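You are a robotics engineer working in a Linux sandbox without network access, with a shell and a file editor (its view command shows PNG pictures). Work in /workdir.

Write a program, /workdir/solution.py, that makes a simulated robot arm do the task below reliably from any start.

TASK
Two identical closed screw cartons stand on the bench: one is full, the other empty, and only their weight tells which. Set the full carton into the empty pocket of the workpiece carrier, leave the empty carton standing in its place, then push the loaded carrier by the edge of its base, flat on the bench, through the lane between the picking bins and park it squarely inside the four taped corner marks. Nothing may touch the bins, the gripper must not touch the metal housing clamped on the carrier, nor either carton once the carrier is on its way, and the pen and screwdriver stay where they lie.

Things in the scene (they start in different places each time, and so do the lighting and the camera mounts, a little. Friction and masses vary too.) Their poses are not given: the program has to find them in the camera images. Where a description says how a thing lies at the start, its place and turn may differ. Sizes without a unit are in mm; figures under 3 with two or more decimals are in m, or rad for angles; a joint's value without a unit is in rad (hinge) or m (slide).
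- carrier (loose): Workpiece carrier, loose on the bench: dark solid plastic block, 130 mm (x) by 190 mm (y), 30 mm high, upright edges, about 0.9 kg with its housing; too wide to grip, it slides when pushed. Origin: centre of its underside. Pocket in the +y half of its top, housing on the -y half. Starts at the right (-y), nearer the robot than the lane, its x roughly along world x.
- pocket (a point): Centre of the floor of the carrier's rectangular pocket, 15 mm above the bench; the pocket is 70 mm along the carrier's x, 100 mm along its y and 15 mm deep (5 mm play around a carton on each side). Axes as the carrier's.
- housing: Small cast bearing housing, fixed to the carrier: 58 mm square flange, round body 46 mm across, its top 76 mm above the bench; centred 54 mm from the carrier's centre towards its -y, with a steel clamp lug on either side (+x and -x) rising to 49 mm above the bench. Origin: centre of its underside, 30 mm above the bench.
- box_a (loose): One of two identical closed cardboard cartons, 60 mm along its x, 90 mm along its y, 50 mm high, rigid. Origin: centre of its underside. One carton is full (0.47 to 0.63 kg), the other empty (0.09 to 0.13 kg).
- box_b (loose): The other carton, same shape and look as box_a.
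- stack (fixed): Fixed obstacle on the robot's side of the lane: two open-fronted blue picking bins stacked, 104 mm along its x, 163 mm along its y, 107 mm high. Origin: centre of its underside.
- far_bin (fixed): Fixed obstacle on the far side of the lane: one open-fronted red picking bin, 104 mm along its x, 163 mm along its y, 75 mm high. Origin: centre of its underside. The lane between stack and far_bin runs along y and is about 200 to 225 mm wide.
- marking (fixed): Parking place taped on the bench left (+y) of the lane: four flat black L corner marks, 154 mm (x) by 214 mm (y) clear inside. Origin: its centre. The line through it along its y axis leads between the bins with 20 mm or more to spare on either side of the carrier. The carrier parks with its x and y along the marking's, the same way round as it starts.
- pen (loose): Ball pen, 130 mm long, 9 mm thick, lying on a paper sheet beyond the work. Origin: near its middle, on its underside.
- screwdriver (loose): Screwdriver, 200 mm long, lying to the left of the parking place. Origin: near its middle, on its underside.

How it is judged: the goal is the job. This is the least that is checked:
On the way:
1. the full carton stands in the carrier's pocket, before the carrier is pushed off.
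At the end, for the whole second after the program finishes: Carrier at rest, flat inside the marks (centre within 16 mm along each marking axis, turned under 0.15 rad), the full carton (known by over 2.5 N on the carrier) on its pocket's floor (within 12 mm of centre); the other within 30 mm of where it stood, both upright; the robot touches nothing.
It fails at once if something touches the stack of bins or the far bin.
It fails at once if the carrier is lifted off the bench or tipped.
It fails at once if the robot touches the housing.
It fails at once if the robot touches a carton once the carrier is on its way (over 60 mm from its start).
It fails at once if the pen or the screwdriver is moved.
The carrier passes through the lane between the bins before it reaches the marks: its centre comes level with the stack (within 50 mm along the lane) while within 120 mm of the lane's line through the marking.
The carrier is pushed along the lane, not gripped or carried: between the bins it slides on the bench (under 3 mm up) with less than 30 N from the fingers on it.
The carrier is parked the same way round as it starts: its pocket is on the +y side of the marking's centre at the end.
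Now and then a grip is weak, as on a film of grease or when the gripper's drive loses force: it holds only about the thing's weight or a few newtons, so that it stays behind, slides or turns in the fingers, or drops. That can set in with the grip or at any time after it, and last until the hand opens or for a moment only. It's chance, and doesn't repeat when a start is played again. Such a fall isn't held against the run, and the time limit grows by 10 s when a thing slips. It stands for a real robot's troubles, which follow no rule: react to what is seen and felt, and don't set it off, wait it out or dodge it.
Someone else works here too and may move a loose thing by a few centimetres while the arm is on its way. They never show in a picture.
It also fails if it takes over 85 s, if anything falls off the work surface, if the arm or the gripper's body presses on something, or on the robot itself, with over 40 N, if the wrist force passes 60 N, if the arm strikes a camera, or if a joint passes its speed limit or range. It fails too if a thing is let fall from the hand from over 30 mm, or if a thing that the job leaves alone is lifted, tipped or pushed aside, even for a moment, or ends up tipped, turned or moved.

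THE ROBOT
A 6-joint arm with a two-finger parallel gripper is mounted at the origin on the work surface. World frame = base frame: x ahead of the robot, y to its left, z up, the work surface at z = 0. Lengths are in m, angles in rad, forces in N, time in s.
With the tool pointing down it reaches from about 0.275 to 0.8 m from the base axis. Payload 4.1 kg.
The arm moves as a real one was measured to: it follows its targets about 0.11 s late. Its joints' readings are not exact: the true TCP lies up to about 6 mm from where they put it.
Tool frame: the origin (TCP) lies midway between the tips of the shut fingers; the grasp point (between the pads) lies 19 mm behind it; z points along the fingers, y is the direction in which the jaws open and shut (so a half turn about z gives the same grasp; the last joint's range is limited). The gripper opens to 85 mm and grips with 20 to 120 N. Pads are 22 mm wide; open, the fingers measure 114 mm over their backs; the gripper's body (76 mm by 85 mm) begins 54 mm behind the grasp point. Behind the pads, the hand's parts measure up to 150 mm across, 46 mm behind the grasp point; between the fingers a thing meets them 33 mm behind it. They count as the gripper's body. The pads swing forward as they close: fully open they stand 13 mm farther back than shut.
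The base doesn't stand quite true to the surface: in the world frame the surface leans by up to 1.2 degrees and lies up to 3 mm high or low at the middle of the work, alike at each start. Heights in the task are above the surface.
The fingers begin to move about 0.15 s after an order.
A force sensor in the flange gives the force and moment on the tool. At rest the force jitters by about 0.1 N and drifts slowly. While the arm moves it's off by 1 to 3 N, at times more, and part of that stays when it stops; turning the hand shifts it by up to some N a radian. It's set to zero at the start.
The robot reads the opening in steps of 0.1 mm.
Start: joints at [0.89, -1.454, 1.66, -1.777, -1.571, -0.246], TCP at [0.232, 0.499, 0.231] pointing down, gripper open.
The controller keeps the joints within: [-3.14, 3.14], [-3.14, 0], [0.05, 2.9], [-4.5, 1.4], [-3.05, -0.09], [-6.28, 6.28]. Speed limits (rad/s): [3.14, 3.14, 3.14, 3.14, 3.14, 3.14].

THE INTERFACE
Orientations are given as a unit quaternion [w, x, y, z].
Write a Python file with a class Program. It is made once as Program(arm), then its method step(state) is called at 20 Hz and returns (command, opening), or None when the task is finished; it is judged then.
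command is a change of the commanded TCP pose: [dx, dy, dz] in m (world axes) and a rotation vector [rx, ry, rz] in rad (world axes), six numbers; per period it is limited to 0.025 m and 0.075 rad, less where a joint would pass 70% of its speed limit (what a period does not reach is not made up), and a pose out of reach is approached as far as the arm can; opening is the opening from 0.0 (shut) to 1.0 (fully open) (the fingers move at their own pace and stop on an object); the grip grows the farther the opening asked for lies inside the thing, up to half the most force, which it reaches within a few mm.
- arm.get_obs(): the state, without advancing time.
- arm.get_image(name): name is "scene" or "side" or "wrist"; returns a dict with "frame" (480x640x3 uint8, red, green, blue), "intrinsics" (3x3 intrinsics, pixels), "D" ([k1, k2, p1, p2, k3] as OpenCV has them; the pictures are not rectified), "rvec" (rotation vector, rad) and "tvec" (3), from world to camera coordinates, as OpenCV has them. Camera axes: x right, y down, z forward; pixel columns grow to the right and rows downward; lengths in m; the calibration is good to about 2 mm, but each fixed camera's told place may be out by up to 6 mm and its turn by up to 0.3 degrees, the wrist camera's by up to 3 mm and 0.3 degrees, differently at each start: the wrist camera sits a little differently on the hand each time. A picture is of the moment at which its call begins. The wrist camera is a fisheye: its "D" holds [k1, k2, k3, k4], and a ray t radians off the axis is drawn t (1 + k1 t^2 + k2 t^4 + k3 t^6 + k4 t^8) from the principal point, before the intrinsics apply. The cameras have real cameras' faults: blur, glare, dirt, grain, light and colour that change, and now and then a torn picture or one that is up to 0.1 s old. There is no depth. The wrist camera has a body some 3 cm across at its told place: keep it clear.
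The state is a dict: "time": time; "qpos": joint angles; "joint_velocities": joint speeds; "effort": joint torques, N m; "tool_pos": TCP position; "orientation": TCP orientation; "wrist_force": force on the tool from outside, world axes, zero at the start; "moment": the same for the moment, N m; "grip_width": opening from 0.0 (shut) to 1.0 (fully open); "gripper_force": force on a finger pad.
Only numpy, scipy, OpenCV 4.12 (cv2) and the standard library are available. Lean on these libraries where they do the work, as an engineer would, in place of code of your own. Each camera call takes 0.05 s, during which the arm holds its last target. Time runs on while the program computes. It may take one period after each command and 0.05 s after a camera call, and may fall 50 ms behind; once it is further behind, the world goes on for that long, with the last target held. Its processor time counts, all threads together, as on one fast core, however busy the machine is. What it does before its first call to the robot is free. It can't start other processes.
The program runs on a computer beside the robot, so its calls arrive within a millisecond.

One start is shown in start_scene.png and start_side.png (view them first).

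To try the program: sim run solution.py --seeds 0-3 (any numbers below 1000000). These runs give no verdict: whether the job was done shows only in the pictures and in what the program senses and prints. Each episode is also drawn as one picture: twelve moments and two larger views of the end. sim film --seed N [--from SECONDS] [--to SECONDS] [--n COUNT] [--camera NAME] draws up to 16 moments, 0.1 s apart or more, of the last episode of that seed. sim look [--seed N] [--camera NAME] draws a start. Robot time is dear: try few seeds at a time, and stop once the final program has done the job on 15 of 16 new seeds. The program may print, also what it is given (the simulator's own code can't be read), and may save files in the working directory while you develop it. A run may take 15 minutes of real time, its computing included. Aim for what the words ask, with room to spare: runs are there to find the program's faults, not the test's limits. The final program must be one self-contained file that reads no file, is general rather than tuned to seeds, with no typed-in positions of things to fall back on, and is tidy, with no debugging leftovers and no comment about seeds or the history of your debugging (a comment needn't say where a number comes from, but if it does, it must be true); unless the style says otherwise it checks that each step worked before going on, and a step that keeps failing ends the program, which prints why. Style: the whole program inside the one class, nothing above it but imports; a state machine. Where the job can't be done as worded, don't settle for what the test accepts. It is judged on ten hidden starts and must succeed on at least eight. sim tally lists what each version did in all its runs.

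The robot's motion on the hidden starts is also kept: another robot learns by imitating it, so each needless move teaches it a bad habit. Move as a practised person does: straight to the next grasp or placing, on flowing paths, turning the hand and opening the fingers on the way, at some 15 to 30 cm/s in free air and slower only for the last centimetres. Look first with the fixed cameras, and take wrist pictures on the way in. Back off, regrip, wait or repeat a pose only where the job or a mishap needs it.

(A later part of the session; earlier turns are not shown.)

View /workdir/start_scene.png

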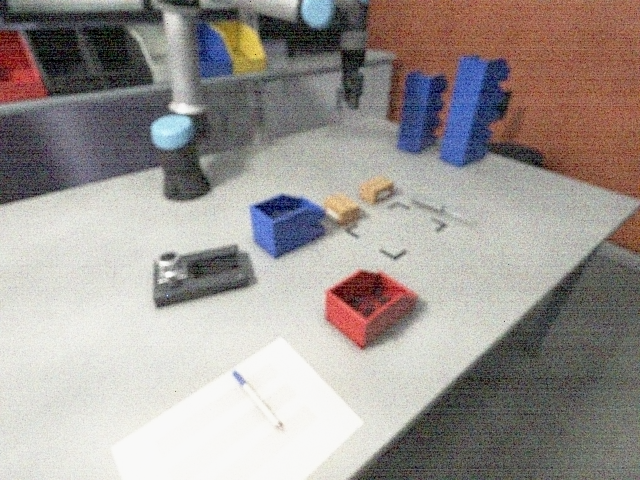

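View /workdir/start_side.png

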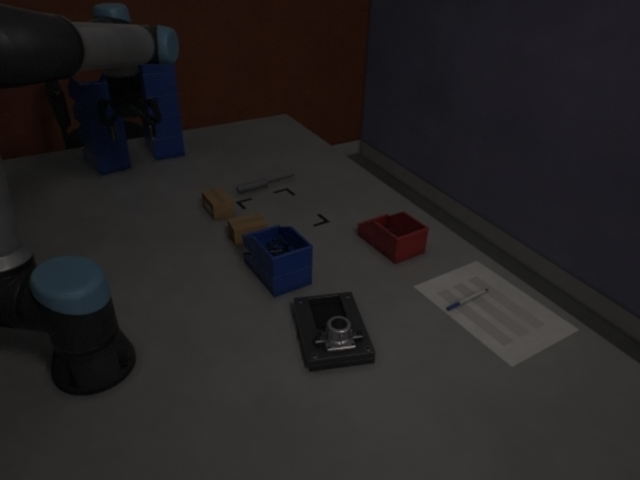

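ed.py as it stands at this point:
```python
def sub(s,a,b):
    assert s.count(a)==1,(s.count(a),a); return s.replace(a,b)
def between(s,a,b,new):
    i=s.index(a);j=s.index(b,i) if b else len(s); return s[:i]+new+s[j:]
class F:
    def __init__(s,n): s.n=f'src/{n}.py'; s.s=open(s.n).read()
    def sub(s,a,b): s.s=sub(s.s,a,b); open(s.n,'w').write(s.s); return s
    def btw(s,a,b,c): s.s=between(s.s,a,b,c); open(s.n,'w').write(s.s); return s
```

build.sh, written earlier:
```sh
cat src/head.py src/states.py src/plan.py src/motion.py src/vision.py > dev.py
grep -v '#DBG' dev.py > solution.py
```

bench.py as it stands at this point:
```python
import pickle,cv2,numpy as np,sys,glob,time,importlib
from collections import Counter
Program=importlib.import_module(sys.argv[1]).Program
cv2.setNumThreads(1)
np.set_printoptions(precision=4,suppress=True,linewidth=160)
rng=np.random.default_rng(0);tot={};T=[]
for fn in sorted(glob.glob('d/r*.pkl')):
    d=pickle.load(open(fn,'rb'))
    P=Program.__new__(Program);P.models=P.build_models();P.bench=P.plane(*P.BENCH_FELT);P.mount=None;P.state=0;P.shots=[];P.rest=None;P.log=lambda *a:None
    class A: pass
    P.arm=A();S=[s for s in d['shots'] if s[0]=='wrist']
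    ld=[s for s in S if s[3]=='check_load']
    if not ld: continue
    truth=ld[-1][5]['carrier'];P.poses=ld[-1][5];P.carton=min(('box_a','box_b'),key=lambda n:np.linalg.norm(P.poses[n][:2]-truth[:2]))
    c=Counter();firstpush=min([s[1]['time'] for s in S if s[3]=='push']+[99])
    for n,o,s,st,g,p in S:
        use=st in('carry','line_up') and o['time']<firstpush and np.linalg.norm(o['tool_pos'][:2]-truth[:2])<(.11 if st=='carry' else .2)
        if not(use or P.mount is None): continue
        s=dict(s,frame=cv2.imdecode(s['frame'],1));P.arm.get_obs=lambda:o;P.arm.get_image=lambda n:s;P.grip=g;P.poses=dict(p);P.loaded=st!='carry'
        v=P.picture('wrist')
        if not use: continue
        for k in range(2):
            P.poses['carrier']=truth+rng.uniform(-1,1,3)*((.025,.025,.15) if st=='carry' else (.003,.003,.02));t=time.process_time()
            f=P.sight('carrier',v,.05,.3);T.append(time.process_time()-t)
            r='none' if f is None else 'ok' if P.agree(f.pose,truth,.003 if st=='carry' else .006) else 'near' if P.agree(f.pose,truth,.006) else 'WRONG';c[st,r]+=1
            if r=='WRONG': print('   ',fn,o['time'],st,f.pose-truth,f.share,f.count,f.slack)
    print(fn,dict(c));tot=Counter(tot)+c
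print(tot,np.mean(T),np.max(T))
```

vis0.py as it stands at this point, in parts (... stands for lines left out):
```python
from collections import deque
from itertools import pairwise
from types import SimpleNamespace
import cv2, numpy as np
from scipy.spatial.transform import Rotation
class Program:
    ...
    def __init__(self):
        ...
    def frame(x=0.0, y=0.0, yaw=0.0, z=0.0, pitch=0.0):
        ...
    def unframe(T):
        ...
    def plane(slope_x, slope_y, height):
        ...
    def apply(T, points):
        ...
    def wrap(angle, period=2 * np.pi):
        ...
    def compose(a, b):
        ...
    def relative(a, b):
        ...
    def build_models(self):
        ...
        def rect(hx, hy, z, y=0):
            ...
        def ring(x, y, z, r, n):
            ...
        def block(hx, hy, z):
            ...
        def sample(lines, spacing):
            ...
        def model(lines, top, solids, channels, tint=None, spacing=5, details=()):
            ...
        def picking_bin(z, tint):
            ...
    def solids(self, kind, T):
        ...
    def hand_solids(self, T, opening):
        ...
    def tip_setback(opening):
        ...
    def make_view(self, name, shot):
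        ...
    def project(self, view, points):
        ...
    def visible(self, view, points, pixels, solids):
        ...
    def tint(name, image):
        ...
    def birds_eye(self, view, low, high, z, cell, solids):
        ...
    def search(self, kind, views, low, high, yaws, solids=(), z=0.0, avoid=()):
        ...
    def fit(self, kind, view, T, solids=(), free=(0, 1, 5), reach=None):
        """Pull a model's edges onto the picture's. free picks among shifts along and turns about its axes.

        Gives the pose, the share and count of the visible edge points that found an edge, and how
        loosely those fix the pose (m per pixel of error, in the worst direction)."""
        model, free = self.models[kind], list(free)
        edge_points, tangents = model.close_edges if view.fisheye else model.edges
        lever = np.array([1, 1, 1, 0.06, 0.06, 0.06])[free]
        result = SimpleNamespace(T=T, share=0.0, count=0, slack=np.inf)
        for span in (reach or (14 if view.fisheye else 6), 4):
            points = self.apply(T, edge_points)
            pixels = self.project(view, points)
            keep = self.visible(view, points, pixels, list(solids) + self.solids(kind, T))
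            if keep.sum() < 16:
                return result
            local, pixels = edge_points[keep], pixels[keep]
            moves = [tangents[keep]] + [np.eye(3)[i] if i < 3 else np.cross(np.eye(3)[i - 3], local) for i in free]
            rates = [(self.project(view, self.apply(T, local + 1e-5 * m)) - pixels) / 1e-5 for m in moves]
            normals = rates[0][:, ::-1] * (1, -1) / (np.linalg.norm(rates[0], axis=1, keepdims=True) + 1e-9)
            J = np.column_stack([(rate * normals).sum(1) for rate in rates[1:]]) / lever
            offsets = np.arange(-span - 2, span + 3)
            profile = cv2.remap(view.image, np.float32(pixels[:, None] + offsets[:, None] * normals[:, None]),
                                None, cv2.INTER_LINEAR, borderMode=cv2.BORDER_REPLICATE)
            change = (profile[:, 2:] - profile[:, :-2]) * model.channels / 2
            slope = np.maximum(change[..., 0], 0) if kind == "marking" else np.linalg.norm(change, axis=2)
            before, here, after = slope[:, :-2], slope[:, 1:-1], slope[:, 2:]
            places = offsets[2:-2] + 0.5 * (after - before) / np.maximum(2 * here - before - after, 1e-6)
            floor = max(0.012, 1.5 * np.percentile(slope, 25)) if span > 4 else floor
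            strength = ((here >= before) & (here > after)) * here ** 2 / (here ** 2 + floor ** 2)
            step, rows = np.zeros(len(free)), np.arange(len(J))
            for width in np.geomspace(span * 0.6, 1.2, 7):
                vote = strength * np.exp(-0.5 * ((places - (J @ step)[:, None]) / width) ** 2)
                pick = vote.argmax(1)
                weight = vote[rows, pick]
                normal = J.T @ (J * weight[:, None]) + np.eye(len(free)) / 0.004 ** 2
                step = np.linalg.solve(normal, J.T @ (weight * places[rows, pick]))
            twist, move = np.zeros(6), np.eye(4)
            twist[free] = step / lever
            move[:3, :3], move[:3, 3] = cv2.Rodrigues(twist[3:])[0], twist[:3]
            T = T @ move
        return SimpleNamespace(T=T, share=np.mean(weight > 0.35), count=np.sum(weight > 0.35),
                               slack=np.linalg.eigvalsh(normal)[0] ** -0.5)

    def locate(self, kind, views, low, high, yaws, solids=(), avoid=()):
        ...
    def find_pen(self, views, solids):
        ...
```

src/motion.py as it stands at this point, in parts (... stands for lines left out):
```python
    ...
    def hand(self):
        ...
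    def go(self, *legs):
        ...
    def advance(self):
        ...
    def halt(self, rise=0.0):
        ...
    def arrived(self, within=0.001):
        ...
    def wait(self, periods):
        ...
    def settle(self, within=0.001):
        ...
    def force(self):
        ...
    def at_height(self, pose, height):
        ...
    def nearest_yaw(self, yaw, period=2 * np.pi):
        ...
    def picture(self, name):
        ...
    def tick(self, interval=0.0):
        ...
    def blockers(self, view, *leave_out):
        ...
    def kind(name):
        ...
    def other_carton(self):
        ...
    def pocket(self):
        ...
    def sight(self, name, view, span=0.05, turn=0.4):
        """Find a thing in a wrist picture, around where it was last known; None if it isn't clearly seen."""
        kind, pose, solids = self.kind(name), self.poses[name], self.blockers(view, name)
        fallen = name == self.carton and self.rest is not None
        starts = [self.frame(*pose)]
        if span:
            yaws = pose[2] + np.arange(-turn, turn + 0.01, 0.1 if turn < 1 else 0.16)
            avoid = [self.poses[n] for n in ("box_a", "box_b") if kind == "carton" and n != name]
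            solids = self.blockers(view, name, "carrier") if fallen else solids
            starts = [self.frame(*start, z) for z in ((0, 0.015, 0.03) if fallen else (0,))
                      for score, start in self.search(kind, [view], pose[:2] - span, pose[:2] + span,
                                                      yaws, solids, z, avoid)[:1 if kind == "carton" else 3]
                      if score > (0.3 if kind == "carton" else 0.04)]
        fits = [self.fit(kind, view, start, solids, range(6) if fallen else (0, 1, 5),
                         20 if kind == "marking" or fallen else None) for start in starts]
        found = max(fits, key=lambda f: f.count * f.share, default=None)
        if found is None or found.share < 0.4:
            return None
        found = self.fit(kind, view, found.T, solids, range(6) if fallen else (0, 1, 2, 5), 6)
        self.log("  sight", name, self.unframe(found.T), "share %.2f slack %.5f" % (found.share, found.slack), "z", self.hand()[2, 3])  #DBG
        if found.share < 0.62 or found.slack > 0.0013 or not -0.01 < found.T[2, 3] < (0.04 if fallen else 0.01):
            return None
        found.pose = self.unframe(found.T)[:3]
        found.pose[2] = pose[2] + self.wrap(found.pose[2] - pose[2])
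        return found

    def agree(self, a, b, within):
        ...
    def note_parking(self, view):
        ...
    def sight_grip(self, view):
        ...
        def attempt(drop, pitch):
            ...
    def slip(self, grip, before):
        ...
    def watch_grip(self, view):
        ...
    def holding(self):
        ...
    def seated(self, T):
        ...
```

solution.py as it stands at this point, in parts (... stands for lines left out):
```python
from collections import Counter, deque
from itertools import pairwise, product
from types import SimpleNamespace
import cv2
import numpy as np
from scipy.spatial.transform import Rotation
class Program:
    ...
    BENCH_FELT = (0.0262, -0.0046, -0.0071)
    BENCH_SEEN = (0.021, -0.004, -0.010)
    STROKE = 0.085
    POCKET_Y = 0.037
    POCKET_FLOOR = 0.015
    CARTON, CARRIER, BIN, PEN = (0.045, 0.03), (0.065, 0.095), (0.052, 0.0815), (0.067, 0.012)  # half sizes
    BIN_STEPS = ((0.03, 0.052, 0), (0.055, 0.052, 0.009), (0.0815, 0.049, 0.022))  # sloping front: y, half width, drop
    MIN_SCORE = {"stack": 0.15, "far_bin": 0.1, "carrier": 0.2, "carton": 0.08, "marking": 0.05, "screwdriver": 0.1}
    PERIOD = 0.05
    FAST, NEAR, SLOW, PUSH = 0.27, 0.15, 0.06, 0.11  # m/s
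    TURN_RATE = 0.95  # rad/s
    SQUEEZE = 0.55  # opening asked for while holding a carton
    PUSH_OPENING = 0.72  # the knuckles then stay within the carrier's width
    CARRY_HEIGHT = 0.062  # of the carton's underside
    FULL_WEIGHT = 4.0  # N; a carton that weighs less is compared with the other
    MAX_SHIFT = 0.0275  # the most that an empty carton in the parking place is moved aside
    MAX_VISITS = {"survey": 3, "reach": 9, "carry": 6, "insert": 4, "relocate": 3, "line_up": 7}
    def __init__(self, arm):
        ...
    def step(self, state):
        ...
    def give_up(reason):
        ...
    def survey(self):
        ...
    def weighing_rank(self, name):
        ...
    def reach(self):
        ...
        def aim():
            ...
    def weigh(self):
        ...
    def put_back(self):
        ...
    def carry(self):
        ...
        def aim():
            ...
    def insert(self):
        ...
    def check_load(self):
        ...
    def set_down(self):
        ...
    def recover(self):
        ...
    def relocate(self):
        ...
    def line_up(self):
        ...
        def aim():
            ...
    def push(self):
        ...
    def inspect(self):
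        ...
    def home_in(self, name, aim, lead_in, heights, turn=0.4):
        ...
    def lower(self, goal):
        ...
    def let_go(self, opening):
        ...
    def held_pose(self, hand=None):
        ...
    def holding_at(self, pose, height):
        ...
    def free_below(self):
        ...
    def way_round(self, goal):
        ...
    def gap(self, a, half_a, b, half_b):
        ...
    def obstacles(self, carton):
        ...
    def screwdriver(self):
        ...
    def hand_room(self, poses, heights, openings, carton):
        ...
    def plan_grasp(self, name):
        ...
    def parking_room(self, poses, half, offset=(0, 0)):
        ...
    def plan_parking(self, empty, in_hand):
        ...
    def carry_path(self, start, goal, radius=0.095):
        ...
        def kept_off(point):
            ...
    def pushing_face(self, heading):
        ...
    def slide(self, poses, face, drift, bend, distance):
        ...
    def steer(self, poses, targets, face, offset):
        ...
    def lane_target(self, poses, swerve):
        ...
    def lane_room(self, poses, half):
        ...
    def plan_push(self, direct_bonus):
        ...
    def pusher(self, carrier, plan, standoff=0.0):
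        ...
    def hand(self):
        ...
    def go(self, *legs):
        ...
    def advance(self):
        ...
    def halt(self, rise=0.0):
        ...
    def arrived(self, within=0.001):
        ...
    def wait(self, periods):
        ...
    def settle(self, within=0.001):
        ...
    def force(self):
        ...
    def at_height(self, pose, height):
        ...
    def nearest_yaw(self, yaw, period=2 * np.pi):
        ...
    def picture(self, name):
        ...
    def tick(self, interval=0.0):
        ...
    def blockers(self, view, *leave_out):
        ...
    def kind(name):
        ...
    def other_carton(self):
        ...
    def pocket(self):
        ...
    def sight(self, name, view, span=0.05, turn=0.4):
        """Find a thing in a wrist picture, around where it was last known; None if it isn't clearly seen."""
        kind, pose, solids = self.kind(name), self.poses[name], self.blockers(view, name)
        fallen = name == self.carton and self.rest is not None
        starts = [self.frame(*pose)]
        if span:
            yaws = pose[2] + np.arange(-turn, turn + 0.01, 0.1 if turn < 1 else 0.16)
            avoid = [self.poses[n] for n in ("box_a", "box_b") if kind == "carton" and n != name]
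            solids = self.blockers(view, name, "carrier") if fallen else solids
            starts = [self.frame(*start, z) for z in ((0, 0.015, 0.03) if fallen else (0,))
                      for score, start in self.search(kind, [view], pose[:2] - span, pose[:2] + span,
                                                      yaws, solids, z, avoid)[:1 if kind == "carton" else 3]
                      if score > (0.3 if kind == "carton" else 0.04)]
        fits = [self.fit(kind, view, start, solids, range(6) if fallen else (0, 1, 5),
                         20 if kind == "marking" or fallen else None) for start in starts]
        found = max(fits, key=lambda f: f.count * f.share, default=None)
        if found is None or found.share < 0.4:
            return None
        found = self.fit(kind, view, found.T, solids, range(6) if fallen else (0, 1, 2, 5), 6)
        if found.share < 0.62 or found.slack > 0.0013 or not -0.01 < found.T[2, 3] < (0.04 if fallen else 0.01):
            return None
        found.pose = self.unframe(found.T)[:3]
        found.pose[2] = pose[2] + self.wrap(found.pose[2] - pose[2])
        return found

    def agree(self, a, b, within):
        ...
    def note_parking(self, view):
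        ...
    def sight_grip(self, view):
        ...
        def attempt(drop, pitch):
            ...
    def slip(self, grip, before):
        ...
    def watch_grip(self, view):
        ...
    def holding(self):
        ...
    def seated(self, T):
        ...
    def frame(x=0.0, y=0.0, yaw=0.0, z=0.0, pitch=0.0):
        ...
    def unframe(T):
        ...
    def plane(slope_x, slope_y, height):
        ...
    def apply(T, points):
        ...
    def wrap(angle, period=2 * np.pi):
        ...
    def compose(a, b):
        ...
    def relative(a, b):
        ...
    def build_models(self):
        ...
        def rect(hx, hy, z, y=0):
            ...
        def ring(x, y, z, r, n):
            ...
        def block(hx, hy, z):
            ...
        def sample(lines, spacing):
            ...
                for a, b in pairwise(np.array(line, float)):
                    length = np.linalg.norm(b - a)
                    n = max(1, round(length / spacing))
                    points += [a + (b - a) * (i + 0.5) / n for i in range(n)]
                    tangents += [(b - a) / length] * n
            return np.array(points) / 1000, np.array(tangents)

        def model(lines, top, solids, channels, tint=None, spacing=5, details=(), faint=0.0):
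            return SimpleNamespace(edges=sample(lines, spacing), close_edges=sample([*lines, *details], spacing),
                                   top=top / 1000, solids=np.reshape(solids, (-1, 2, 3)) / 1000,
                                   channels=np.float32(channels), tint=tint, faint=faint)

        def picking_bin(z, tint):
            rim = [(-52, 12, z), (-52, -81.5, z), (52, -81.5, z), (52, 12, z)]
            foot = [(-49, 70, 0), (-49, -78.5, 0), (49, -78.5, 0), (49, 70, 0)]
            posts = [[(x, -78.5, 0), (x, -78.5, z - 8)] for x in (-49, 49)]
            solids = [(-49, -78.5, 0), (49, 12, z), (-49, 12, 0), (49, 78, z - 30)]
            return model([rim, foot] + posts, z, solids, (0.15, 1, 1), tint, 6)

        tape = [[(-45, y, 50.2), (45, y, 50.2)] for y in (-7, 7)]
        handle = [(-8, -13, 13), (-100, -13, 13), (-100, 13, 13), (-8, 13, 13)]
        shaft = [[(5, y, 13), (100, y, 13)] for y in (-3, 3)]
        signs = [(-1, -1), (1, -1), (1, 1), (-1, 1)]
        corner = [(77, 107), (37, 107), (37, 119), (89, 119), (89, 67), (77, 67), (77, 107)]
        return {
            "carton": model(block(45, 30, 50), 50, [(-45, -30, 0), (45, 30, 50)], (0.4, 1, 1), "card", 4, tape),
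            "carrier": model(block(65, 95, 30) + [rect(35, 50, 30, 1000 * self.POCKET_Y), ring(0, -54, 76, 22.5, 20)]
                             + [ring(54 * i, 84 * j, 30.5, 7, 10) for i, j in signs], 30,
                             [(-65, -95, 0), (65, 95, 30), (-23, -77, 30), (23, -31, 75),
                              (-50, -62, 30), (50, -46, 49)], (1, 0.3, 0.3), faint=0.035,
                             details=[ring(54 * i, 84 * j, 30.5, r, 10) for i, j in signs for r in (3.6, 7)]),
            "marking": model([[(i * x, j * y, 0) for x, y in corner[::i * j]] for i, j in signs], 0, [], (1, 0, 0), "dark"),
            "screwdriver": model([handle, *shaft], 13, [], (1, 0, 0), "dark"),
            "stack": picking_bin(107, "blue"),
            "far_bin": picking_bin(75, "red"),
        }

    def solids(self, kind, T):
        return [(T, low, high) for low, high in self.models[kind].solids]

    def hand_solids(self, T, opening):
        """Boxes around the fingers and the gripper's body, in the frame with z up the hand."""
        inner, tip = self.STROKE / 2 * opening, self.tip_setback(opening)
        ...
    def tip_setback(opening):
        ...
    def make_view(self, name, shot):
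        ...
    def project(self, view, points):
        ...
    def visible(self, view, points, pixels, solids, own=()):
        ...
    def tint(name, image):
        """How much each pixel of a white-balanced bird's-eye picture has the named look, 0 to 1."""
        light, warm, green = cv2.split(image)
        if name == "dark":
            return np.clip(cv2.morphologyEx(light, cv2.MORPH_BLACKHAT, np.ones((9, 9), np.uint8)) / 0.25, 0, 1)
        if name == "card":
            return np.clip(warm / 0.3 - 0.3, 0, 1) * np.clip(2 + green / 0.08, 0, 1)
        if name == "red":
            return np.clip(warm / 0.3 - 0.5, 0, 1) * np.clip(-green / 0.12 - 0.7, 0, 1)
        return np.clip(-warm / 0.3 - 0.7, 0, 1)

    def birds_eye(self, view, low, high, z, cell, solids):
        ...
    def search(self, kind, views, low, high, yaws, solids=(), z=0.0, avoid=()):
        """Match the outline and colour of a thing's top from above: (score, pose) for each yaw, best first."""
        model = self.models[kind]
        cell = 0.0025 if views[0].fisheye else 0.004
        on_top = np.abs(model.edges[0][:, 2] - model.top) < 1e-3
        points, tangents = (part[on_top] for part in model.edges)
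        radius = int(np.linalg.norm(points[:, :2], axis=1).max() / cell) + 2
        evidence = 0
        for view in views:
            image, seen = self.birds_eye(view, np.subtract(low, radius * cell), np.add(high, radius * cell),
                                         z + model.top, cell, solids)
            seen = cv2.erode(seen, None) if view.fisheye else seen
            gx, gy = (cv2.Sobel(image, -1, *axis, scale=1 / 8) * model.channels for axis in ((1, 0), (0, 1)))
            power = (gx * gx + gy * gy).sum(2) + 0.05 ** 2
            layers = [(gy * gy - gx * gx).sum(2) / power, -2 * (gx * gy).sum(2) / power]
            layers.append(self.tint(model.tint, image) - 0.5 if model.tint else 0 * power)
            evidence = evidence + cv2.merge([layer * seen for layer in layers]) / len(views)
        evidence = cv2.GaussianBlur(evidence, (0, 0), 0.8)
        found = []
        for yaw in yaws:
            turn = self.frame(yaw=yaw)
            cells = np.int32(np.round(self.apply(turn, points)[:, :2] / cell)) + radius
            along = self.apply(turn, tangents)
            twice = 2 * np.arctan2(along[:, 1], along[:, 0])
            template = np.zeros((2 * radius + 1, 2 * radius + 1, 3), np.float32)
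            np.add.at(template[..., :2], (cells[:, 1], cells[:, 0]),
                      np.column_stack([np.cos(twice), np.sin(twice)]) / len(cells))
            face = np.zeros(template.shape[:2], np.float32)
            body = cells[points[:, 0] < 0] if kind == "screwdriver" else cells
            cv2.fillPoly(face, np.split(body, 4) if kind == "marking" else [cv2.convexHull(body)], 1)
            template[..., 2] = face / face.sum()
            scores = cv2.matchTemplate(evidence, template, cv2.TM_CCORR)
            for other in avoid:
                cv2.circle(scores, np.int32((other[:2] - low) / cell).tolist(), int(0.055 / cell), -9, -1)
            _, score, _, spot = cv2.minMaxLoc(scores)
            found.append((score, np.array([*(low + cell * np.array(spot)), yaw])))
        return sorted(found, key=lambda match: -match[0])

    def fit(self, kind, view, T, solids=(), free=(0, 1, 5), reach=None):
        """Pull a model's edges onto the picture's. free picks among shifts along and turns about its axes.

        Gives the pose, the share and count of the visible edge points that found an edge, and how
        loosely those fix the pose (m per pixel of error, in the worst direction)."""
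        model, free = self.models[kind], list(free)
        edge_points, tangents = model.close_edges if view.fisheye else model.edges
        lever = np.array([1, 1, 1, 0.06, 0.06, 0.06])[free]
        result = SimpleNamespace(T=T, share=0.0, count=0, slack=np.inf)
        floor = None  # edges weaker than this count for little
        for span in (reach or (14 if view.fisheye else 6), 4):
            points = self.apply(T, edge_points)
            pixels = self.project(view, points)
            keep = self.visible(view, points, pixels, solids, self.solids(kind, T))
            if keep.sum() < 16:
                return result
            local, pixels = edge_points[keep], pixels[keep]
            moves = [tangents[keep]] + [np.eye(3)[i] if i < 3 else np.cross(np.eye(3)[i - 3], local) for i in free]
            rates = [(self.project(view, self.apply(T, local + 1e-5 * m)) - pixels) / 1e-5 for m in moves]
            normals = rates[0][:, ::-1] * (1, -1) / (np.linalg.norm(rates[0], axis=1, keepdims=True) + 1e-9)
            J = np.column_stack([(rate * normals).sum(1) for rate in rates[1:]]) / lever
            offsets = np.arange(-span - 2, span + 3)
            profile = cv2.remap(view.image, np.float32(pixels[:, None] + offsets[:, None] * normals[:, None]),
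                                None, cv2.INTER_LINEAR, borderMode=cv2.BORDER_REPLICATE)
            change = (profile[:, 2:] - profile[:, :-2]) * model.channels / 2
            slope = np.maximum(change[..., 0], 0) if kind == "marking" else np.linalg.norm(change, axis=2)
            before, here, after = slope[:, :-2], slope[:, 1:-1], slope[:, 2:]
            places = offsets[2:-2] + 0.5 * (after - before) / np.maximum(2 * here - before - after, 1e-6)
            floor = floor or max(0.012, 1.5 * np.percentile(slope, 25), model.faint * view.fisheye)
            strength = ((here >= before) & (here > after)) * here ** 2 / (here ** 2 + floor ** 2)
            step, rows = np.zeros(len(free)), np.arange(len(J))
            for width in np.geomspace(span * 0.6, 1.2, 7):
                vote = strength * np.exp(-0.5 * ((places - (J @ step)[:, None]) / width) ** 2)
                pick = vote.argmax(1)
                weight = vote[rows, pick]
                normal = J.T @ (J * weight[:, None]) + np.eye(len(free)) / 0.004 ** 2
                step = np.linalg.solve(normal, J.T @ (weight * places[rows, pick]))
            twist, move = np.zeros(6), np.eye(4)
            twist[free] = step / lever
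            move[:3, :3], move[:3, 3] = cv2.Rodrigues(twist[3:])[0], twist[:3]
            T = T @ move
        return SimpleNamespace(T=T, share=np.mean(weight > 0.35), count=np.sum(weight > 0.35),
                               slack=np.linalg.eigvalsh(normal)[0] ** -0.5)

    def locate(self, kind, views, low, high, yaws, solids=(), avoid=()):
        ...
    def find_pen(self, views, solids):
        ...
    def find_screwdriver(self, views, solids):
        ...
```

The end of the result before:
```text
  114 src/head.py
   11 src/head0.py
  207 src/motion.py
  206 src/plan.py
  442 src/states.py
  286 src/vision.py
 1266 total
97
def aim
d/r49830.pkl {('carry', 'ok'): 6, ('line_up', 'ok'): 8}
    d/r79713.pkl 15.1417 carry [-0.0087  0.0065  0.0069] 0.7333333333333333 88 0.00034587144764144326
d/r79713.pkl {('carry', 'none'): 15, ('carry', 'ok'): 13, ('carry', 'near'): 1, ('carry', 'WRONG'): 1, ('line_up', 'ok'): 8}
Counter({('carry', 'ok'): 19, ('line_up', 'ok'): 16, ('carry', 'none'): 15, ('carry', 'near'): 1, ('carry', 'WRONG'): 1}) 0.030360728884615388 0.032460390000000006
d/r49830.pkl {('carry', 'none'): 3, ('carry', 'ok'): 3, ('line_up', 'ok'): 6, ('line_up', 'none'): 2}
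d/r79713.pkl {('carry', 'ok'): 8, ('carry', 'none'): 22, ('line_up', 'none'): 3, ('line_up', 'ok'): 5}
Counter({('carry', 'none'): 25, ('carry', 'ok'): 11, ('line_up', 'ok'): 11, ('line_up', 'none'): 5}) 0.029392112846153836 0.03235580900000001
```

```bash
cd /workdir; cat > t10.py <<'E'
exec(open('bench.py').read().replace("        for k in range(2):","""        so=P.blockers(v,'carrier');pr=truth+(.012,-.02,.04)
        f=P.fit('carrier',v,P.frame(*truth),so);m=P.search('carrier',[v],pr[:2]-.05,pr[:2]+.05,pr[2]+np.arange(-.3,.31,.05),so)
        print(o['time'],st,'share %.2f n %d'%(f.share,f.count),P.unframe(f.T)[:3]-truth,[('%.2f'%a,(1e3*(b-truth)).round().astype(int).tolist()) for a,b in m[:4]])
        for k in range(0):""").replace(",np.mean(T),np.max(T)",""))
E
python3 t10.py dev
```

```text
16.5167 carry share 0.90 n 47 [-0.0004 -0.0003 -0.0079] [('0.05', [-28, 28, 90]), ('0.05', [-13, 28, 340]), ('0.05', [-25, 28, 140]), ('0.05', [-30, 28, 40])]
16.7167 carry share 0.74 n 59 [-0.0011 -0.0009 -0.0168] [('0.09', [-1, 0, -10]), ('0.09', [7, 3, 90]), ('0.09', [5, 3, 40]), ('0.09', [2, 13, -60])]
16.9167 carry share 0.80 n 117 [0.0001 0.0001 0.0008] [('0.20', [-1, 0, -10]), ('0.19', [2, 0, 40]), ('0.17', [-3, 3, -60]), ('0.16', [-6, 10, -110])]
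18.6667 line_up share 0.77 n 123 [-0.0002  0.0003 -0.003 ] [('0.23', [-1, 0, -10]), ('0.21', [-6, 3, -60]), ('0.21', [2, 0, 40]), ('0.20', [-8, 8, -110])]
18.8667 line_up share 0.70 n 112 [-0.0004 -0.0014  0.0007] [('0.20', [-1, 0, -10]), ('0.18', [2, 0, 40]), ('0.18', [-6, 3, -60]), ('0.17', [-8, 8, -110])]
19.0667 line_up share 0.55 n 124 [ 0.0009  0.0013 -0.0031] [('0.25', [-1, -3, -10]), ('0.22', [-1, -3, 40]), ('0.22', [-10, -5, -110]), ('0.21', [-6, -8, -60])]
19.2667 line_up share 0.58 n 133 [0.0008 0.0006 0.0021] [('0.27', [-1, 0, -10]), ('0.25', [-3, 0, 40]), ('0.24', [-10, -3, 140]), ('0.24', [-8, -3, 90])]
d/r49830.pkl {}
12.5417 carry share 0.75 n 47 [-0.0001 -0.0006 -0.0066] [('0.06', [-16, 27, -160]), ('0.06', [-18, 22, -210]), ('0.05', [-21, 22, -260]), ('0.05', [-13, 25, -110])]
12.7417 carry share 0.71 n 66 [ 0.0004 -0.      0.0069] [('0.08', [-18, 18, -210]), ('0.08', [-11, 8, -110]), ('0.08', [-21, 18, -260]), ('0.08', [-16, 8, -160])]
12.9417 carry share 0.67 n 66 [0.0003 0.     0.0076] [('0.08', [-11, 8, -110]), ('0.08', [-18, 18, -210]), ('0.08', [-16, 8, -160]), ('0.08', [-21, 18, -260])]
13.1417 carry share 0.66 n 65 [0.0003 0.     0.0078] [('0.08', [-11, 8, -110]), ('0.08', [-18, 18, -210]), ('0.08', [-16, 8, -160]), ('0.08', [-21, 15, -260])]
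13.3417 carry share 0.67 n 66 [0.0003 0.     0.0079] [('0.08', [-11, 8, -110]), ('0.08', [-18, 18, -210]), ('0.08', [-16, 8, -160]), ('0.08', [-21, 18, -260])]
13.5417 carry share 0.68 n 67 [0.0003 0.     0.0078] [('0.08', [-11, 8, -110]), ('0.08', [-18, 18, -210]), ('0.08', [-16, 8, -160]), ('0.08', [-21, 15, -260])]
13.7417 carry share 0.70 n 69 [0.0003 0.     0.0079] [('0.08', [-11, 8, -110]), ('0.08', [-18, 18, -210]), ('0.08', [-16, 8, -160]), ('0.08', [-21, 18, -260])]
13.9417 carry share 0.70 n 69 [0.0003 0.     0.0079] [('0.08', [-11, 8, -110]), ('0.08', [-18, 18, -210]), ('0.08', [-16, 8, -160]), ('0.08', [-21, 18, -260])]
14.1417 carry share 0.69 n 68 [0.0003 0.     0.0079] [('0.08', [-11, 8, -110]), ('0.08', [-18, 18, -210]), ('0.08', [-16, 8, -160]), ('0.08', [-21, 15, -260])]
14.3417 carry share 0.69 n 68 [0.0003 0.     0.0078] [('0.08', [-11, 8, -110]), ('0.08', [-18, 18, -210]), ('0.08', [-16, 8, -160]), ('0.08', [-21, 18, -260])]
14.5417 carry share 0.68 n 67 [0.0003 0.     0.008 ] [('0.08', [-11, 8, -110]), ('0.08', [-18, 18, -210]), ('0.08', [-16, 8, -160]), ('0.08', [-21, 15, -260])]
14.9417 carry share 0.65 n 64 [0.0003 0.     0.0075] [('0.08', [-11, 8, -110]), ('0.08', [-18, 18, -210]), ('0.08', [-16, 8, -160]), ('0.08', [-21, 18, -260])]
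15.1417 carry share 0.71 n 79 [0.0002 0.0001 0.0045] [('0.12', [-11, 10, -110]), ('0.11', [-13, 13, -160]), ('0.11', [-8, 10, -60]), ('0.11', [-16, 15, -210])]
15.3417 carry share 0.54 n 91 [0.0002 0.     0.0018] [('0.19', [-3, 0, -10]), ('0.18', [2, 3, 40]), ('0.17', [-6, 0, -60]), ('0.17', [-11, 5, -110])]
15.5417 carry share 0.49 n 83 [0.0003 0.     0.0031] [('0.23', [-3, 0, -10]), ('0.22', [2, 0, 40]), ('0.21', [-6, 0, -60]), ('0.19', [-11, 5, -110])]
17.3417 line_up share 0.51 n 92 [ 0.0001 -0.0004  0.0034] [('0.24', [-3, 0, -10]), ('0.22', [-6, 0, -60]), ('0.21', [2, 0, 40]), ('0.20', [-11, 3, -110])]
17.5917 line_up share 0.56 n 88 [ 0.0007 -0.0023  0.004 ] [('0.22', [-3, 0, -10]), ('0.20', [-6, 0, -60]), ('0.19', [-8, 5, -110]), ('0.18', [2, 0, 40])]
17.7917 line_up share 0.48 n 109 [0.0003 0.0023 0.003 ] [('0.30', [-1, -3, -10]), ('0.26', [-3, -8, -60]), ('0.25', [2, -3, 40]), ('0.23', [-6, -10, -110])]
17.9917 line_up share 0.52 n 126 [ 0.0006  0.0018 -0.0003] [('0.28', [-1, 0, -10]), ('0.28', [-1, 0, 40]), ('0.23', [-1, -3, -60]), ('0.22', [-1, -5, 90])]
d/r79713.pkl {}
Counter()
```

```bash
cd /workdir; python3 - <<'E'
from ed import F
v=F('vision')
v.sub('''1.5 * np.percentile(slope, 25), model.faint * view.fisheye)''','''1.5 * np.percentile(slope, 25))''')
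v.sub('''            step, rows =''','''            bold = here ** 2 / (here ** 2 + (model.faint * view.fisheye) ** 2 + 1e-9)  # low on a shadow's rim
            step, rows =''')
v.sub('''                pick = vote.argmax(1)
                weight = vote[rows, pick]
''','''                pick = (vote * bold).argmax(1)
                weight = (vote * bold)[rows, pick]
''')
v.sub('share=np.mean(weight > 0.35), count=np.sum(weight > 0.35),','share=np.mean(vote.max(1) > 0.35), bold=weight.mean(), support=weight.sum(),')
v.sub('share=0.0, count=0,','share=0.0, bold=0.0, support=0.0,')
v.btw('        Gives the pose, the share','        model, free','''        Gives the pose; the share of the visible edge points that found an edge; the mean and sum of how
        bold those edges are; and how loosely they fix the pose (m per pixel of error, at the worst)."""
''')
v.sub('(1, 0.3, 0.3), faint=0.035','(1, 0.3, 0.3), "bright", faint=0.035')
v.sub('''        if name == "dark":
            return np.clip(cv2.morphologyEx(light, cv2.MORPH_BLACKHAT, np.ones((9, 9), np.uint8)) / 0.25, 0, 1)
''','''        if name in ("dark", "bright"):
            operation = cv2.MORPH_BLACKHAT if name == "dark" else cv2.MORPH_TOPHAT
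            return np.clip(cv2.morphologyEx(light, operation, np.ones((9, 9), np.uint8)) / 0.25, 0, 1)
''')
# tinted patches become part of the model
v.btw('        def model(lines','        def picking_bin','''        def model(lines, patches, solids, channels, tint, spacing=5, details=(), faint=0.0):
            """patches: level outlines with the tint; details: lines that only the wrist camera makes out."""
            return SimpleNamespace(edges=sample(lines, spacing), close_edges=sample([*lines, *details], spacing),
                                   patches=np.array(patches) / 1000, top=patches[0][0][2] / 1000,
                                   solids=np.reshape(solids, (-1, 2, 3)) / 1000,
                                   channels=np.float32(channels), tint=tint, faint=faint)

''')
v.sub('model([rim, foot] + posts, z,','model([rim, foot] + posts, [rim],')
v.btw('        return {\n','    def solids','''        marks = [[(i * x, j * y, 0) for x, y in corner[::i * j]] for i, j in signs]
        bolts, sockets = ([ring(54 * i, 84 * j, 30, r, 10) for i, j in signs] for r in (7, 3.6))
        pocket, housing = rect(35, 50, 30, 1000 * self.POCKET_Y), ring(0, -54, 76, 22.5, 20)
        carrier_solids = [(-65, -95, 0), (65, 95, 30), (-23, -77, 30), (23, -31, 75), (-50, -62, 30), (50, -46, 49)]
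        return {
            "carton": model(block(45, 30, 50), [rect(45, 30, 50)], [(-45, -30, 0), (45, 30, 50)],
                            (0.4, 1, 1), "card", spacing=4, details=tape),
            "carrier": model([*block(65, 95, 30), pocket, housing, *bolts], bolts, carrier_solids,
                             (1, 0.3, 0.3), "bright", details=bolts + sockets, faint=0.035),
            "marking": model(marks, marks, [], (1, 0, 0), "dark"),
            "screwdriver": model([handle, *shaft], [handle], [], (1, 0, 0), "dark"),
            "stack": picking_bin(107, "blue"),
            "far_bin": picking_bin(75, "red"),
        }

''')
v.btw('''            body = cells''','''            scores =''','''            patches = np.int32(np.round(16 * (self.apply(turn, model.patches)[..., :2] / cell + radius)))
            cv2.fillPoly(face, list(patches), 1, shift=4)
            template[..., 2] = face / face.sum() * (0.5 if kind == "carrier" else 1)
''')
v.sub('''            layers.append(self.tint(model.tint, image) - 0.5 if model.tint else 0 * power)''','''            layers.append(self.tint(model.tint, image) - (0.25 if kind == "carrier" else 0.5))''')
m=F('motion');m.sub('f.count * f.share','f.support * f.share').sub('''        if found.share < 0.62 or found.slack > 0.0013 or not -0.01 < found.T[2, 3] < (0.04 if fallen else 0.01):
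''','''        level = -0.01 < found.T[2, 3] < (0.04 if fallen else 0.01)
        if found.share < 0.62 or found.bold < 0.3 or found.slack > 0.0013 or not level:
''').sub('"share %.2f slack %.5f" % (found.share, found.slack), "z"','"share %.2f %.2f slack %.5f" % (found.share, found.bold, found.slack), "z"')
E
sed -i 's/f.count/f.bold*100/' bench.py t10.py; sh build.sh; python3 t10.py dev | cut -c1-150; python3 bench.py dev; python3 t8.py | grep -c FAIL
```

```text
16.5167 carry share 0.92 n 64 [-0.0005 -0.0004 -0.0075] [('0.06', [22, 8, 240]), ('0.06', [17, 5, 190]), ('0.06', [10, 3, 90]), ('0.06', [5, 0, 40])]
16.7167 carry share 0.81 n 59 [-0.001  -0.001  -0.0152] [('0.11', [-1, 0, -10]), ('0.11', [7, 3, 90]), ('0.11', [5, 0, 40]), ('0.11', [-6, -3, -60])]
16.9167 carry share 0.85 n 62 [0.0001 0.     0.0006] [('0.25', [-1, 0, -10]), ('0.23', [2, 0, 40]), ('0.20', [-3, 3, -60]), ('0.19', [7, 0, 90])]
18.6667 line_up share 0.86 n 63 [-0.0002  0.0003 -0.0033] [('0.30', [-1, 0, -10]), ('0.26', [5, 0, 40]), ('0.26', [-6, 3, -60]), ('0.22', [7, -3, 90])
18.8667 line_up share 0.77 n 60 [-0.0004 -0.0014  0.0006] [('0.29', [-1, 0, -10]), ('0.26', [2, -3, 40]), ('0.25', [-6, 3, -60]), ('0.22', [7, -13, 14
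19.0667 line_up share 0.62 n 45 [ 0.0009  0.0013 -0.0028] [('0.34', [-1, -3, -10]), ('0.28', [-6, 0, -60]), ('0.28', [-1, -3, 40]), ('0.24', [-10, -5,
19.2667 line_up share 0.72 n 48 [0.0009 0.0008 0.0014] [('0.38', [-1, 0, -10]), ('0.34', [-3, 0, 40]), ('0.31', [-10, 0, 90]), ('0.30', [5, 0, -60])]
d/r49830.pkl {}
12.5417 carry share 0.78 n 54 [ 0.     -0.0006 -0.0036] [('0.09', [9, 10, 140]), ('0.08', [7, 5, 90]), ('0.08', [2, 3, 40]), ('0.08', [-18, -13, -210]
12.7417 carry share 0.81 n 53 [ 0.0004 -0.0001  0.0071] [('0.11', [-3, 0, -10]), ('0.09', [2, 0, 40]), ('0.08', [-6, 0, -60]), ('0.08', [-11, 5, -110]
12.9417 carry share 0.77 n 51 [ 0.0004 -0.0001  0.0078] [('0.12', [-3, 0, -10]), ('0.10', [2, 0, 40]), ('0.09', [-6, 3, -60]), ('0.09', [-11, 5, -110]
13.1417 carry share 0.77 n 52 [ 0.0004 -0.0001  0.008 ] [('0.12', [-3, 0, -10]), ('0.10', [2, 0, 40]), ('0.09', [-6, 3, -60]), ('0.09', [-11, 5, -110]
13.3417 carry share 0.79 n 52 [ 0.0004 -0.0001  0.0079] [('0.12', [-3, 0, -10]), ('0.10', [2, 0, 40]), ('0.09', [-6, 3, -60]), ('0.09', [-11, 5, -110]
13.5417 carry share 0.77 n 52 [ 0.0004 -0.0001  0.0079] [('0.12', [-3, 0, -10]), ('0.10', [2, 0, 40]), ('0.09', [-6, 3, -60]), ('0.09', [-11, 5, -110]
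13.7417 carry share 0.80 n 52 [ 0.0003 -0.0001  0.0078] [('0.12', [-3, 0, -10]), ('0.10', [2, 0, 40]), ('0.09', [-6, 3, -60]), ('0.09', [-11, 5, -110]
13.9417 carry share 0.77 n 52 [ 0.0004 -0.0001  0.0081] [('0.12', [-3, 0, -10]), ('0.10', [2, 0, 40]), ('0.09', [-6, 3, -60]), ('0.09', [-11, 5, -110]
14.1417 carry share 0.80 n 52 [ 0.0004 -0.0001  0.0079] [('0.12', [-3, 0, -10]), ('0.10', [2, 0, 40]), ('0.09', [-6, 3, -60]), ('0.09', [-11, 5, -110]
14.3417 carry share 0.77 n 52 [ 0.0004 -0.0001  0.0081] [('0.12', [-3, 0, -10]), ('0.10', [2, 0, 40]), ('0.09', [-6, 3, -60]), ('0.09', [-11, 5, -110]
14.5417 carry share 0.79 n 52 [ 0.0004 -0.0001  0.008 ] [('0.12', [-3, 0, -10]), ('0.10', [2, 0, 40]), ('0.09', [-6, 3, -60]), ('0.09', [-11, 5, -110]
14.9417 carry share 0.78 n 52 [ 0.0003 -0.0001  0.0079] [('0.12', [-3, 0, -10]), ('0.10', [2, 0, 40]), ('0.09', [-6, 3, -60]), ('0.09', [-11, 5, -110]
15.1417 carry share 0.79 n 48 [0.0003 0.0001 0.0046] [('0.12', [-13, -10, -160]), ('0.12', [-1, 0, -10]), ('0.12', [-8, -8, -110]), ('0.12', [2, 3, 40
15.3417 carry share 0.66 n 44 [-0.     -0.      0.0023] [('0.25', [-1, 0, -10]), ('0.23', [2, 3, 40]), ('0.21', [-6, 0, -60]), ('0.18', [7, 5, 90])]
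15.5417 carry share 0.61 n 44 [0.0002 0.     0.0032] [('0.30', [-1, 0, -10]), ('0.28', [2, 0, 40]), ('0.25', [-6, 0, -60]), ('0.20', [-11, 3, -110])]
17.3417 line_up share 0.61 n 43 [ 0.0001 -0.0004  0.0036] [('0.31', [-3, 0, -10]), ('0.27', [2, 0, 40]), ('0.26', [-6, 0, -60]), ('0.22', [-11, 3, -11
17.5917 line_up share 0.70 n 44 [ 0.0007 -0.0022  0.0042] [('0.28', [-1, -3, -10]), ('0.25', [-6, 0, -60]), ('0.25', [2, 0, 40]), ('0.21', [-6, -10, -
17.7917 line_up share 0.63 n 41 [0.0003 0.0022 0.0033] [('0.43', [-1, -3, -10]), ('0.35', [2, -3, 40]), ('0.33', [-3, -3, -60]), ('0.26', [-8, 3, -110
17.9917 line_up share 0.61 n 41 [0.0007 0.0017 0.0016] [('0.38', [-1, 0, 40]), ('0.37', [-1, 0, -10]), ('0.29', [-6, -3, 90]), ('0.27', [2, 0, -60])]
d/r79713.pkl {}
Counter()
d/r49830.pkl {('carry', 'ok'): 6, ('line_up', 'ok'): 8}
d/r79713.pkl {('carry', 'ok'): 30, ('line_up', 'ok'): 7, ('line_up', 'none'): 1}
Counter({('carry', 'ok'): 36, ('line_up', 'ok'): 15, ('line_up', 'none'): 1}) 0.030423340711538478 0.083536889
0
```

```bash
cd /workdir; python3 - <<'E'
from ed import F
F('motion').sub('found.share < 0.62 or found.bold','found.share < (0.5 if kind == "carrier" else 0.62) or found.bold')
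E
cat > f.sh <<'E'
grep -v -E "low score|  sight|  grip| push \[|drawn|printed|seat share|tare| -> (weigh|put_back|carry|insert|check_load|line_up|push|None|reach|inspect)|parking.*False" ${1:-out.txt} | sed -E 's/np.float64\((-?[0-9]+\.[0-9]{1,3})[0-9e-]*\)/\1/g; s/\(forces smoothed[^)]*\)//; s/array|np\.//g; s/of it while the program computed//' | tr -d "'" | cut -c1-200
E
sh build.sh; time sim run dev.py --seeds 100-111 > out.txt; sh f.sh
```

```text
seed 100: ran (6.63 s, 0.43 s )
  peaks : {wrist_N: 9.98, joint_speed: 0.52}
    0.10 PARK [0.02, -0.088] box_b tool [0.045, 0.043]
    2.63 grasp {along: 0.0, height: 0.019, opening: 0.96, room: 0.028}
    4.58 WEIGHT box_b 1.4667
    Stopped: the empty carton stands so far inside the parking place that the carrier cant be parked unless the carton leaves its place.
    /workdir/d/r70538.pkl
seed 101: ran (29.15 s, 0.55 s )
  peaks : {wrist_N: 8.38, joint_speed: 0.42}
    0.10 PARK [0.139, 0.04] box_b tool [0.05, 0.095]
    2.27 grasp {along: 0.016, height: 0.019, opening: 0.96, room: 0.010}
    4.22 -> set_down
    The carton slides in the fingers: setting it down.
    5.12 -> recover
    The carton has to be gripped again.
    6.52 grasp {along: 0.008, height: 0.019, opening: 0.96, room: 0.014}
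    7.87 -> recover
    The carton has to be gripped again.
    9.32 grasp {along: 0.008, height: 0.019, opening: 0.96, room: 0.014}
    10.67 -> recover
    The carton has to be gripped again.
    12.12 grasp {along: 0.008, height: 0.019, opening: 0.96, room: 0.014}
    13.47 -> recover
    The carton has to be gripped again.
    14.92 grasp {along: 0.008, height: 0.019, opening: 0.96, room: 0.015}
    16.27 -> recover
    The carton has to be gripped again.
    17.72 grasp {along: 0.008, height: 0.019, opening: 0.96, room: 0.015}
    19.07 -> recover
    The carton has to be gripped again.
    20.52 grasp {along: 0.008, height: 0.019, opening: 0.96, room: 0.015}
    21.87 -> recover
    The carton has to be gripped again.
    23.32 grasp {along: 0.008, height: 0.019, opening: 0.96, room: 0.015}
    24.67 -> recover
    The carton has to be gripped again.
    26.12 grasp {along: 0.008, height: 0.019, opening: 0.96, room: 0.015}
    27.47 -> recover
    The carton has to be gripped again.
    Stopped: the step reach keeps failing.
    /workdir/d/r01091.pkl
seed 102: ran (22.4 s, 0.5 s )
  peaks : {wrist_N: 10.2, joint_speed: 0.55}; upsets: [carrier was moved 26 mm at 5.9 s]
    0.10 PARK [0.091, 0.042] box_a tool []
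    1.68 grasp {along: 0.0, height: 0.019, opening: 0.9, room: 0.011}
    3.58 WEIGHT box_a 5.2837
    8.18 touch 0.0002 [-1.0674, 1.5681, -1.261]
    8.53 SEAT [0.0007, 0.0004, 0.0056, -0.0007, 0.0064] 0.0066
    8.62 plan {cost: 0.212, drift: 0.15, bend: -4.933, length: 0.05, offset: 0.018, swerve: (0, 0, 0), room: 0.027}
    12.32 plan {cost: 0.005, drift: 0.0, bend: -0.0, length: 0.0, offset: 0.0, swerve: (0, 0, 0), room: 0.027}
    Done: the loaded carrier is parked, 1 mm across, -1 mm along and -0.01 rad off centre.
    /workdir/d/r69071.pkl
seed 103: ran (24.56 s, 0.51 s )
  peaks : {wrist_N: 11.27, joint_speed: 0.53}; upsets: [carrier was moved 18 mm at 6.8 s]
    0.10 PARK [0.121, 0.044] box_a tool [0.251, 0.208]
    2.08 grasp {along: 0.0, height: 0.019, opening: 0.96, room: 0.052}
    4.03 WEIGHT box_a 5.3389
    9.23 touch 0.0002 [0.2317, 1.5422, 0.156]
    9.58 SEAT [0.0009, 0.0009, 0.0045, 0.0005, -0.0069] 0.0073
    9.68 plan {cost: 0.284, drift: 0.0, bend: -3.199, length: 0.125, offset: 0.018, swerve: (0, 0, 0), room: 0.027}
    14.08 plan {cost: 0.002, drift: 0.0, bend: -0.0, length: 0.0, offset: 0.0, swerve: (0, 0, 0), room: 0.028}
    Done: the loaded carrier is parked, -7 mm across, 0 mm along and 0.03 rad off centre.
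    /workdir/d/r42575.pkl
seed 104: ran (16.88 s, 0.43 s )
  peaks : {wrist_N: 12.35, joint_speed: 0.4}
    0.10 PARK [-0.04, 0.162] box_a tool [0.121, 0.14]
    2.38 grasp {along: 0.0, height: 0.019, opening: 0.96, room: 0.044}
    4.33 WEIGHT box_a 5.46
    7.68 touch 0.0005 [-2.0562, -0.0621, 0.6836]
    8.03 SEAT [0.0009, 0.0007, 0.0024, 0.002, 0.0036] 0.0071
    8.13 plan {cost: 0.000, drift: 0.0, bend: -0.0, length: 0.0, offset: 0.0, swerve: (0, 0, 0), room: 0.036}
    Done: the loaded carrier is parked, 0 mm across, 1 mm along and 0.00 rad off centre.
    /workdir/d/r30357.pkl
seed 105: ran (18.25 s, 0.45 s )
  peaks : {wrist_N: 13.35, joint_speed: 0.55}; upsets: [carrier was moved 29 mm at 6.1 s]
    0.10 PARK [0.176, 0.039] box_a tool [0.063, 0.04]
    1.70 grasp {along: 0.0, height: 0.019, opening: 0.96, room: 0.022}
    3.65 WEIGHT box_a 5.9173
    8.20 touch 0.0005 [-3.7002, 0.6804, 0.3981]
    8.55 SEAT [0.0011, 0.0006, 0.0064, 0.001, -0.0061] 0.0064
    8.65 plan {cost: 0.149, drift: 0.0, bend: -0.0, length: 0.0, offset: 0.0, swerve: (-0.03, 0, -0.5), room: 0.017}
    Done: the loaded carrier is parked, -0 mm across, 1 mm along and 0.01 rad off centre.
    /workdir/d/r25568.pkl
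seed 106: ran (18.36 s, 0.46 s )
  peaks : {wrist_N: 9.41, joint_speed: 0.5}
    0.10 PARK [-0.022, 0.119] box_a tool [0.088, 0.098]
    2.51 grasp {along: 0.0, height: 0.019, opening: 0.96, room: 0.045}
    4.46 WEIGHT box_a 5.2118
    8.46 touch 0.001 [-2.6284, 1.8733, 1.8397]
    8.81 SEAT [0.0006, 0.0007, 0.0032, 0.001, -0.0057] 0.0059
    8.91 plan {cost: 0.007, drift: 0.0, bend: -0.0, length: 0.0, offset: 0.0, swerve: (0, 0, 0), room: 0.037}
    Done: the loaded carrier is parked, 2 mm across, -2 mm along and -0.01 rad off centre.
    /workdir/d/r72572.pkl
seed 107: ran (28.84 s, 0.54 s )
  peaks : {wrist_N: 10.91, joint_speed: 0.53}
    0.10 PARK [-0.007, 0.127] box_a tool [0.121, 0.12]
    2.42 grasp {along: 0.0, height: 0.019, opening: 0.96, room: 0.101}
    4.37 WEIGHT box_a 1.5722
    4.37 parking {cost: 0.020, offset: ([0.005, 0.   ]), pose: ([0.49284437, 0.23312062, 1.62708834]), moved: True_, room: 0.005, tool_room: 0.119} [-0.011, -0.0002, -0.1]
    The empty carton blocks the parking place: setting it down 11 mm aside, turned by -0.1 rad.
    6.72 grasp {along: 0.0, height: 0.019, opening: 0.96, room: 0.093}
    8.67 WEIGHT box_b 4.7038
    13.32 touch 0.0002 [0.653, 3.3513, 1.2536]
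    13.67 SEAT [0.0014, 0.001, -0.0037, 0.0014, -0.0007] 0.0029
    13.77 plan {cost: 0.314, drift: 0.0, bend: -3.199, length: 0.125, offset: 0.018, swerve: (-0.012, 0.1, 0), room: 0.026}
    18.17 plan {cost: 0.031, drift: 0.0, bend: -0.0, length: 0.0, offset: 0.0, swerve: (-0.012, 0.1, 0), room: 0.026}
    Done: the loaded carrier is parked, 7 mm across, -1 mm along and -0.01 rad off centre.
    /workdir/d/r78356.pkl
seed 108: ran (30.22 s, 0.67 s )
  peaks : {wrist_N: 14.9, joint_speed: 0.5}; upsets: [carrier was moved 27 mm at 10.2 s]
    0.10 PARK [0.052, -0.005] box_b tool [0.232, 0.242]
    2.30 grasp {along: 0.0, height: 0.019, opening: 0.96, room: 0.078}
    4.25 WEIGHT box_b 2.0162
    6.30 grasp {along: 0.0, height: 0.019, opening: 0.96, room: 0.076}
    8.25 WEIGHT box_a 5.277
    12.95 -> relocate
    The carrier is not seen where it was: looking for it.
    14.78 touch 0.0018 [-1.5331, 4.3086, 6.0806]
    15.12 SEAT [0.0008, 0.0006, -0.0002, 0.0028, -0.0082] 0.0084
    15.22 plan {cost: 0.292, drift: 0.15, bend: -1.733, length: 0.14, offset: 0.0, swerve: (0, 0, 0), room: 0.034}
    19.68 plan {cost: 4.304, drift: 0.0, bend: -0.0, length: 0.0, offset: 0.0, swerve: (0, 0, 0), room: 0.035}
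    Done: the loaded carrier is parked, 4 mm across, -6 mm along and 0.01 rad off centre.
    /workdir/d/r21343.pkl
seed 109: ran (9.75 s, 0.55 s )
  peaks : {wrist_N: 10.12, joint_speed: 0.49}
    0.10 PARK [-0.047, -0.061] box_b tool [-0.017, 0.023]
    4.67 -> relocate
    The carton is not seen where it was: looking for it.
    5.75 grasp {along: 0.0, height: 0.019, opening: 0.96, room: 0.018}
    7.70 WEIGHT box_b 1.9453
    Stopped: the empty carton stands so far inside the parking place that the carrier cant be parked unless the carton leaves its place.
    /workdir/d/r19185.pkl
seed 110: ran (6.38 s, 0.43 s )
  peaks : {wrist_N: 10.3, joint_speed: 0.23}
    0.10 PARK [-0.052, 0.104] box_a tool [0.038, 0.055]
    2.38 grasp {along: 0.0, height: 0.019, opening: 0.96, room: 0.077}
    4.33 WEIGHT box_a 1.6002
    Stopped: the empty carton stands so far inside the parking place that the carrier cant be parked unless the carton leaves its place.
    /workdir/d/r86545.pkl
seed 111: ran (24.28 s, 0.53 s )
  peaks : {wrist_N: 10.23, joint_speed: 0.56}
    0.10 PARK [-0.036, 0.015] box_a tool []
    3.62 grasp {along: 0.0, height: 0.019, opening: 0.96, room: 0.092}
    5.57 WEIGHT box_a 5.85
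    9.92 touch -0.0002 [-1.007, 1.8806, -0.3141]
    10.27 SEAT [-0.0001, 0.0005, 0.0086, 0.0019, -0.0222] 0.0223
    10.37 plan {cost: 0.258, drift: 0.15, bend: -4.933, length: 0.095, offset: 0.018, swerve: (0, 0, 0), room: 0.027}
    14.52 plan {cost: 0.004, drift: 0.0, bend: -0.0, length: 0.0, offset: 0.0, swerve: (0, 0, 0), room: 0.027}
    Done: the loaded carrier is parked, 4 mm across, 1 mm along and -0.01 rad off centre.
    /workdir/d/r75382.pkl
12 run

real	2m2.799s
user	0m0.027s
sys	0m0.000s
```

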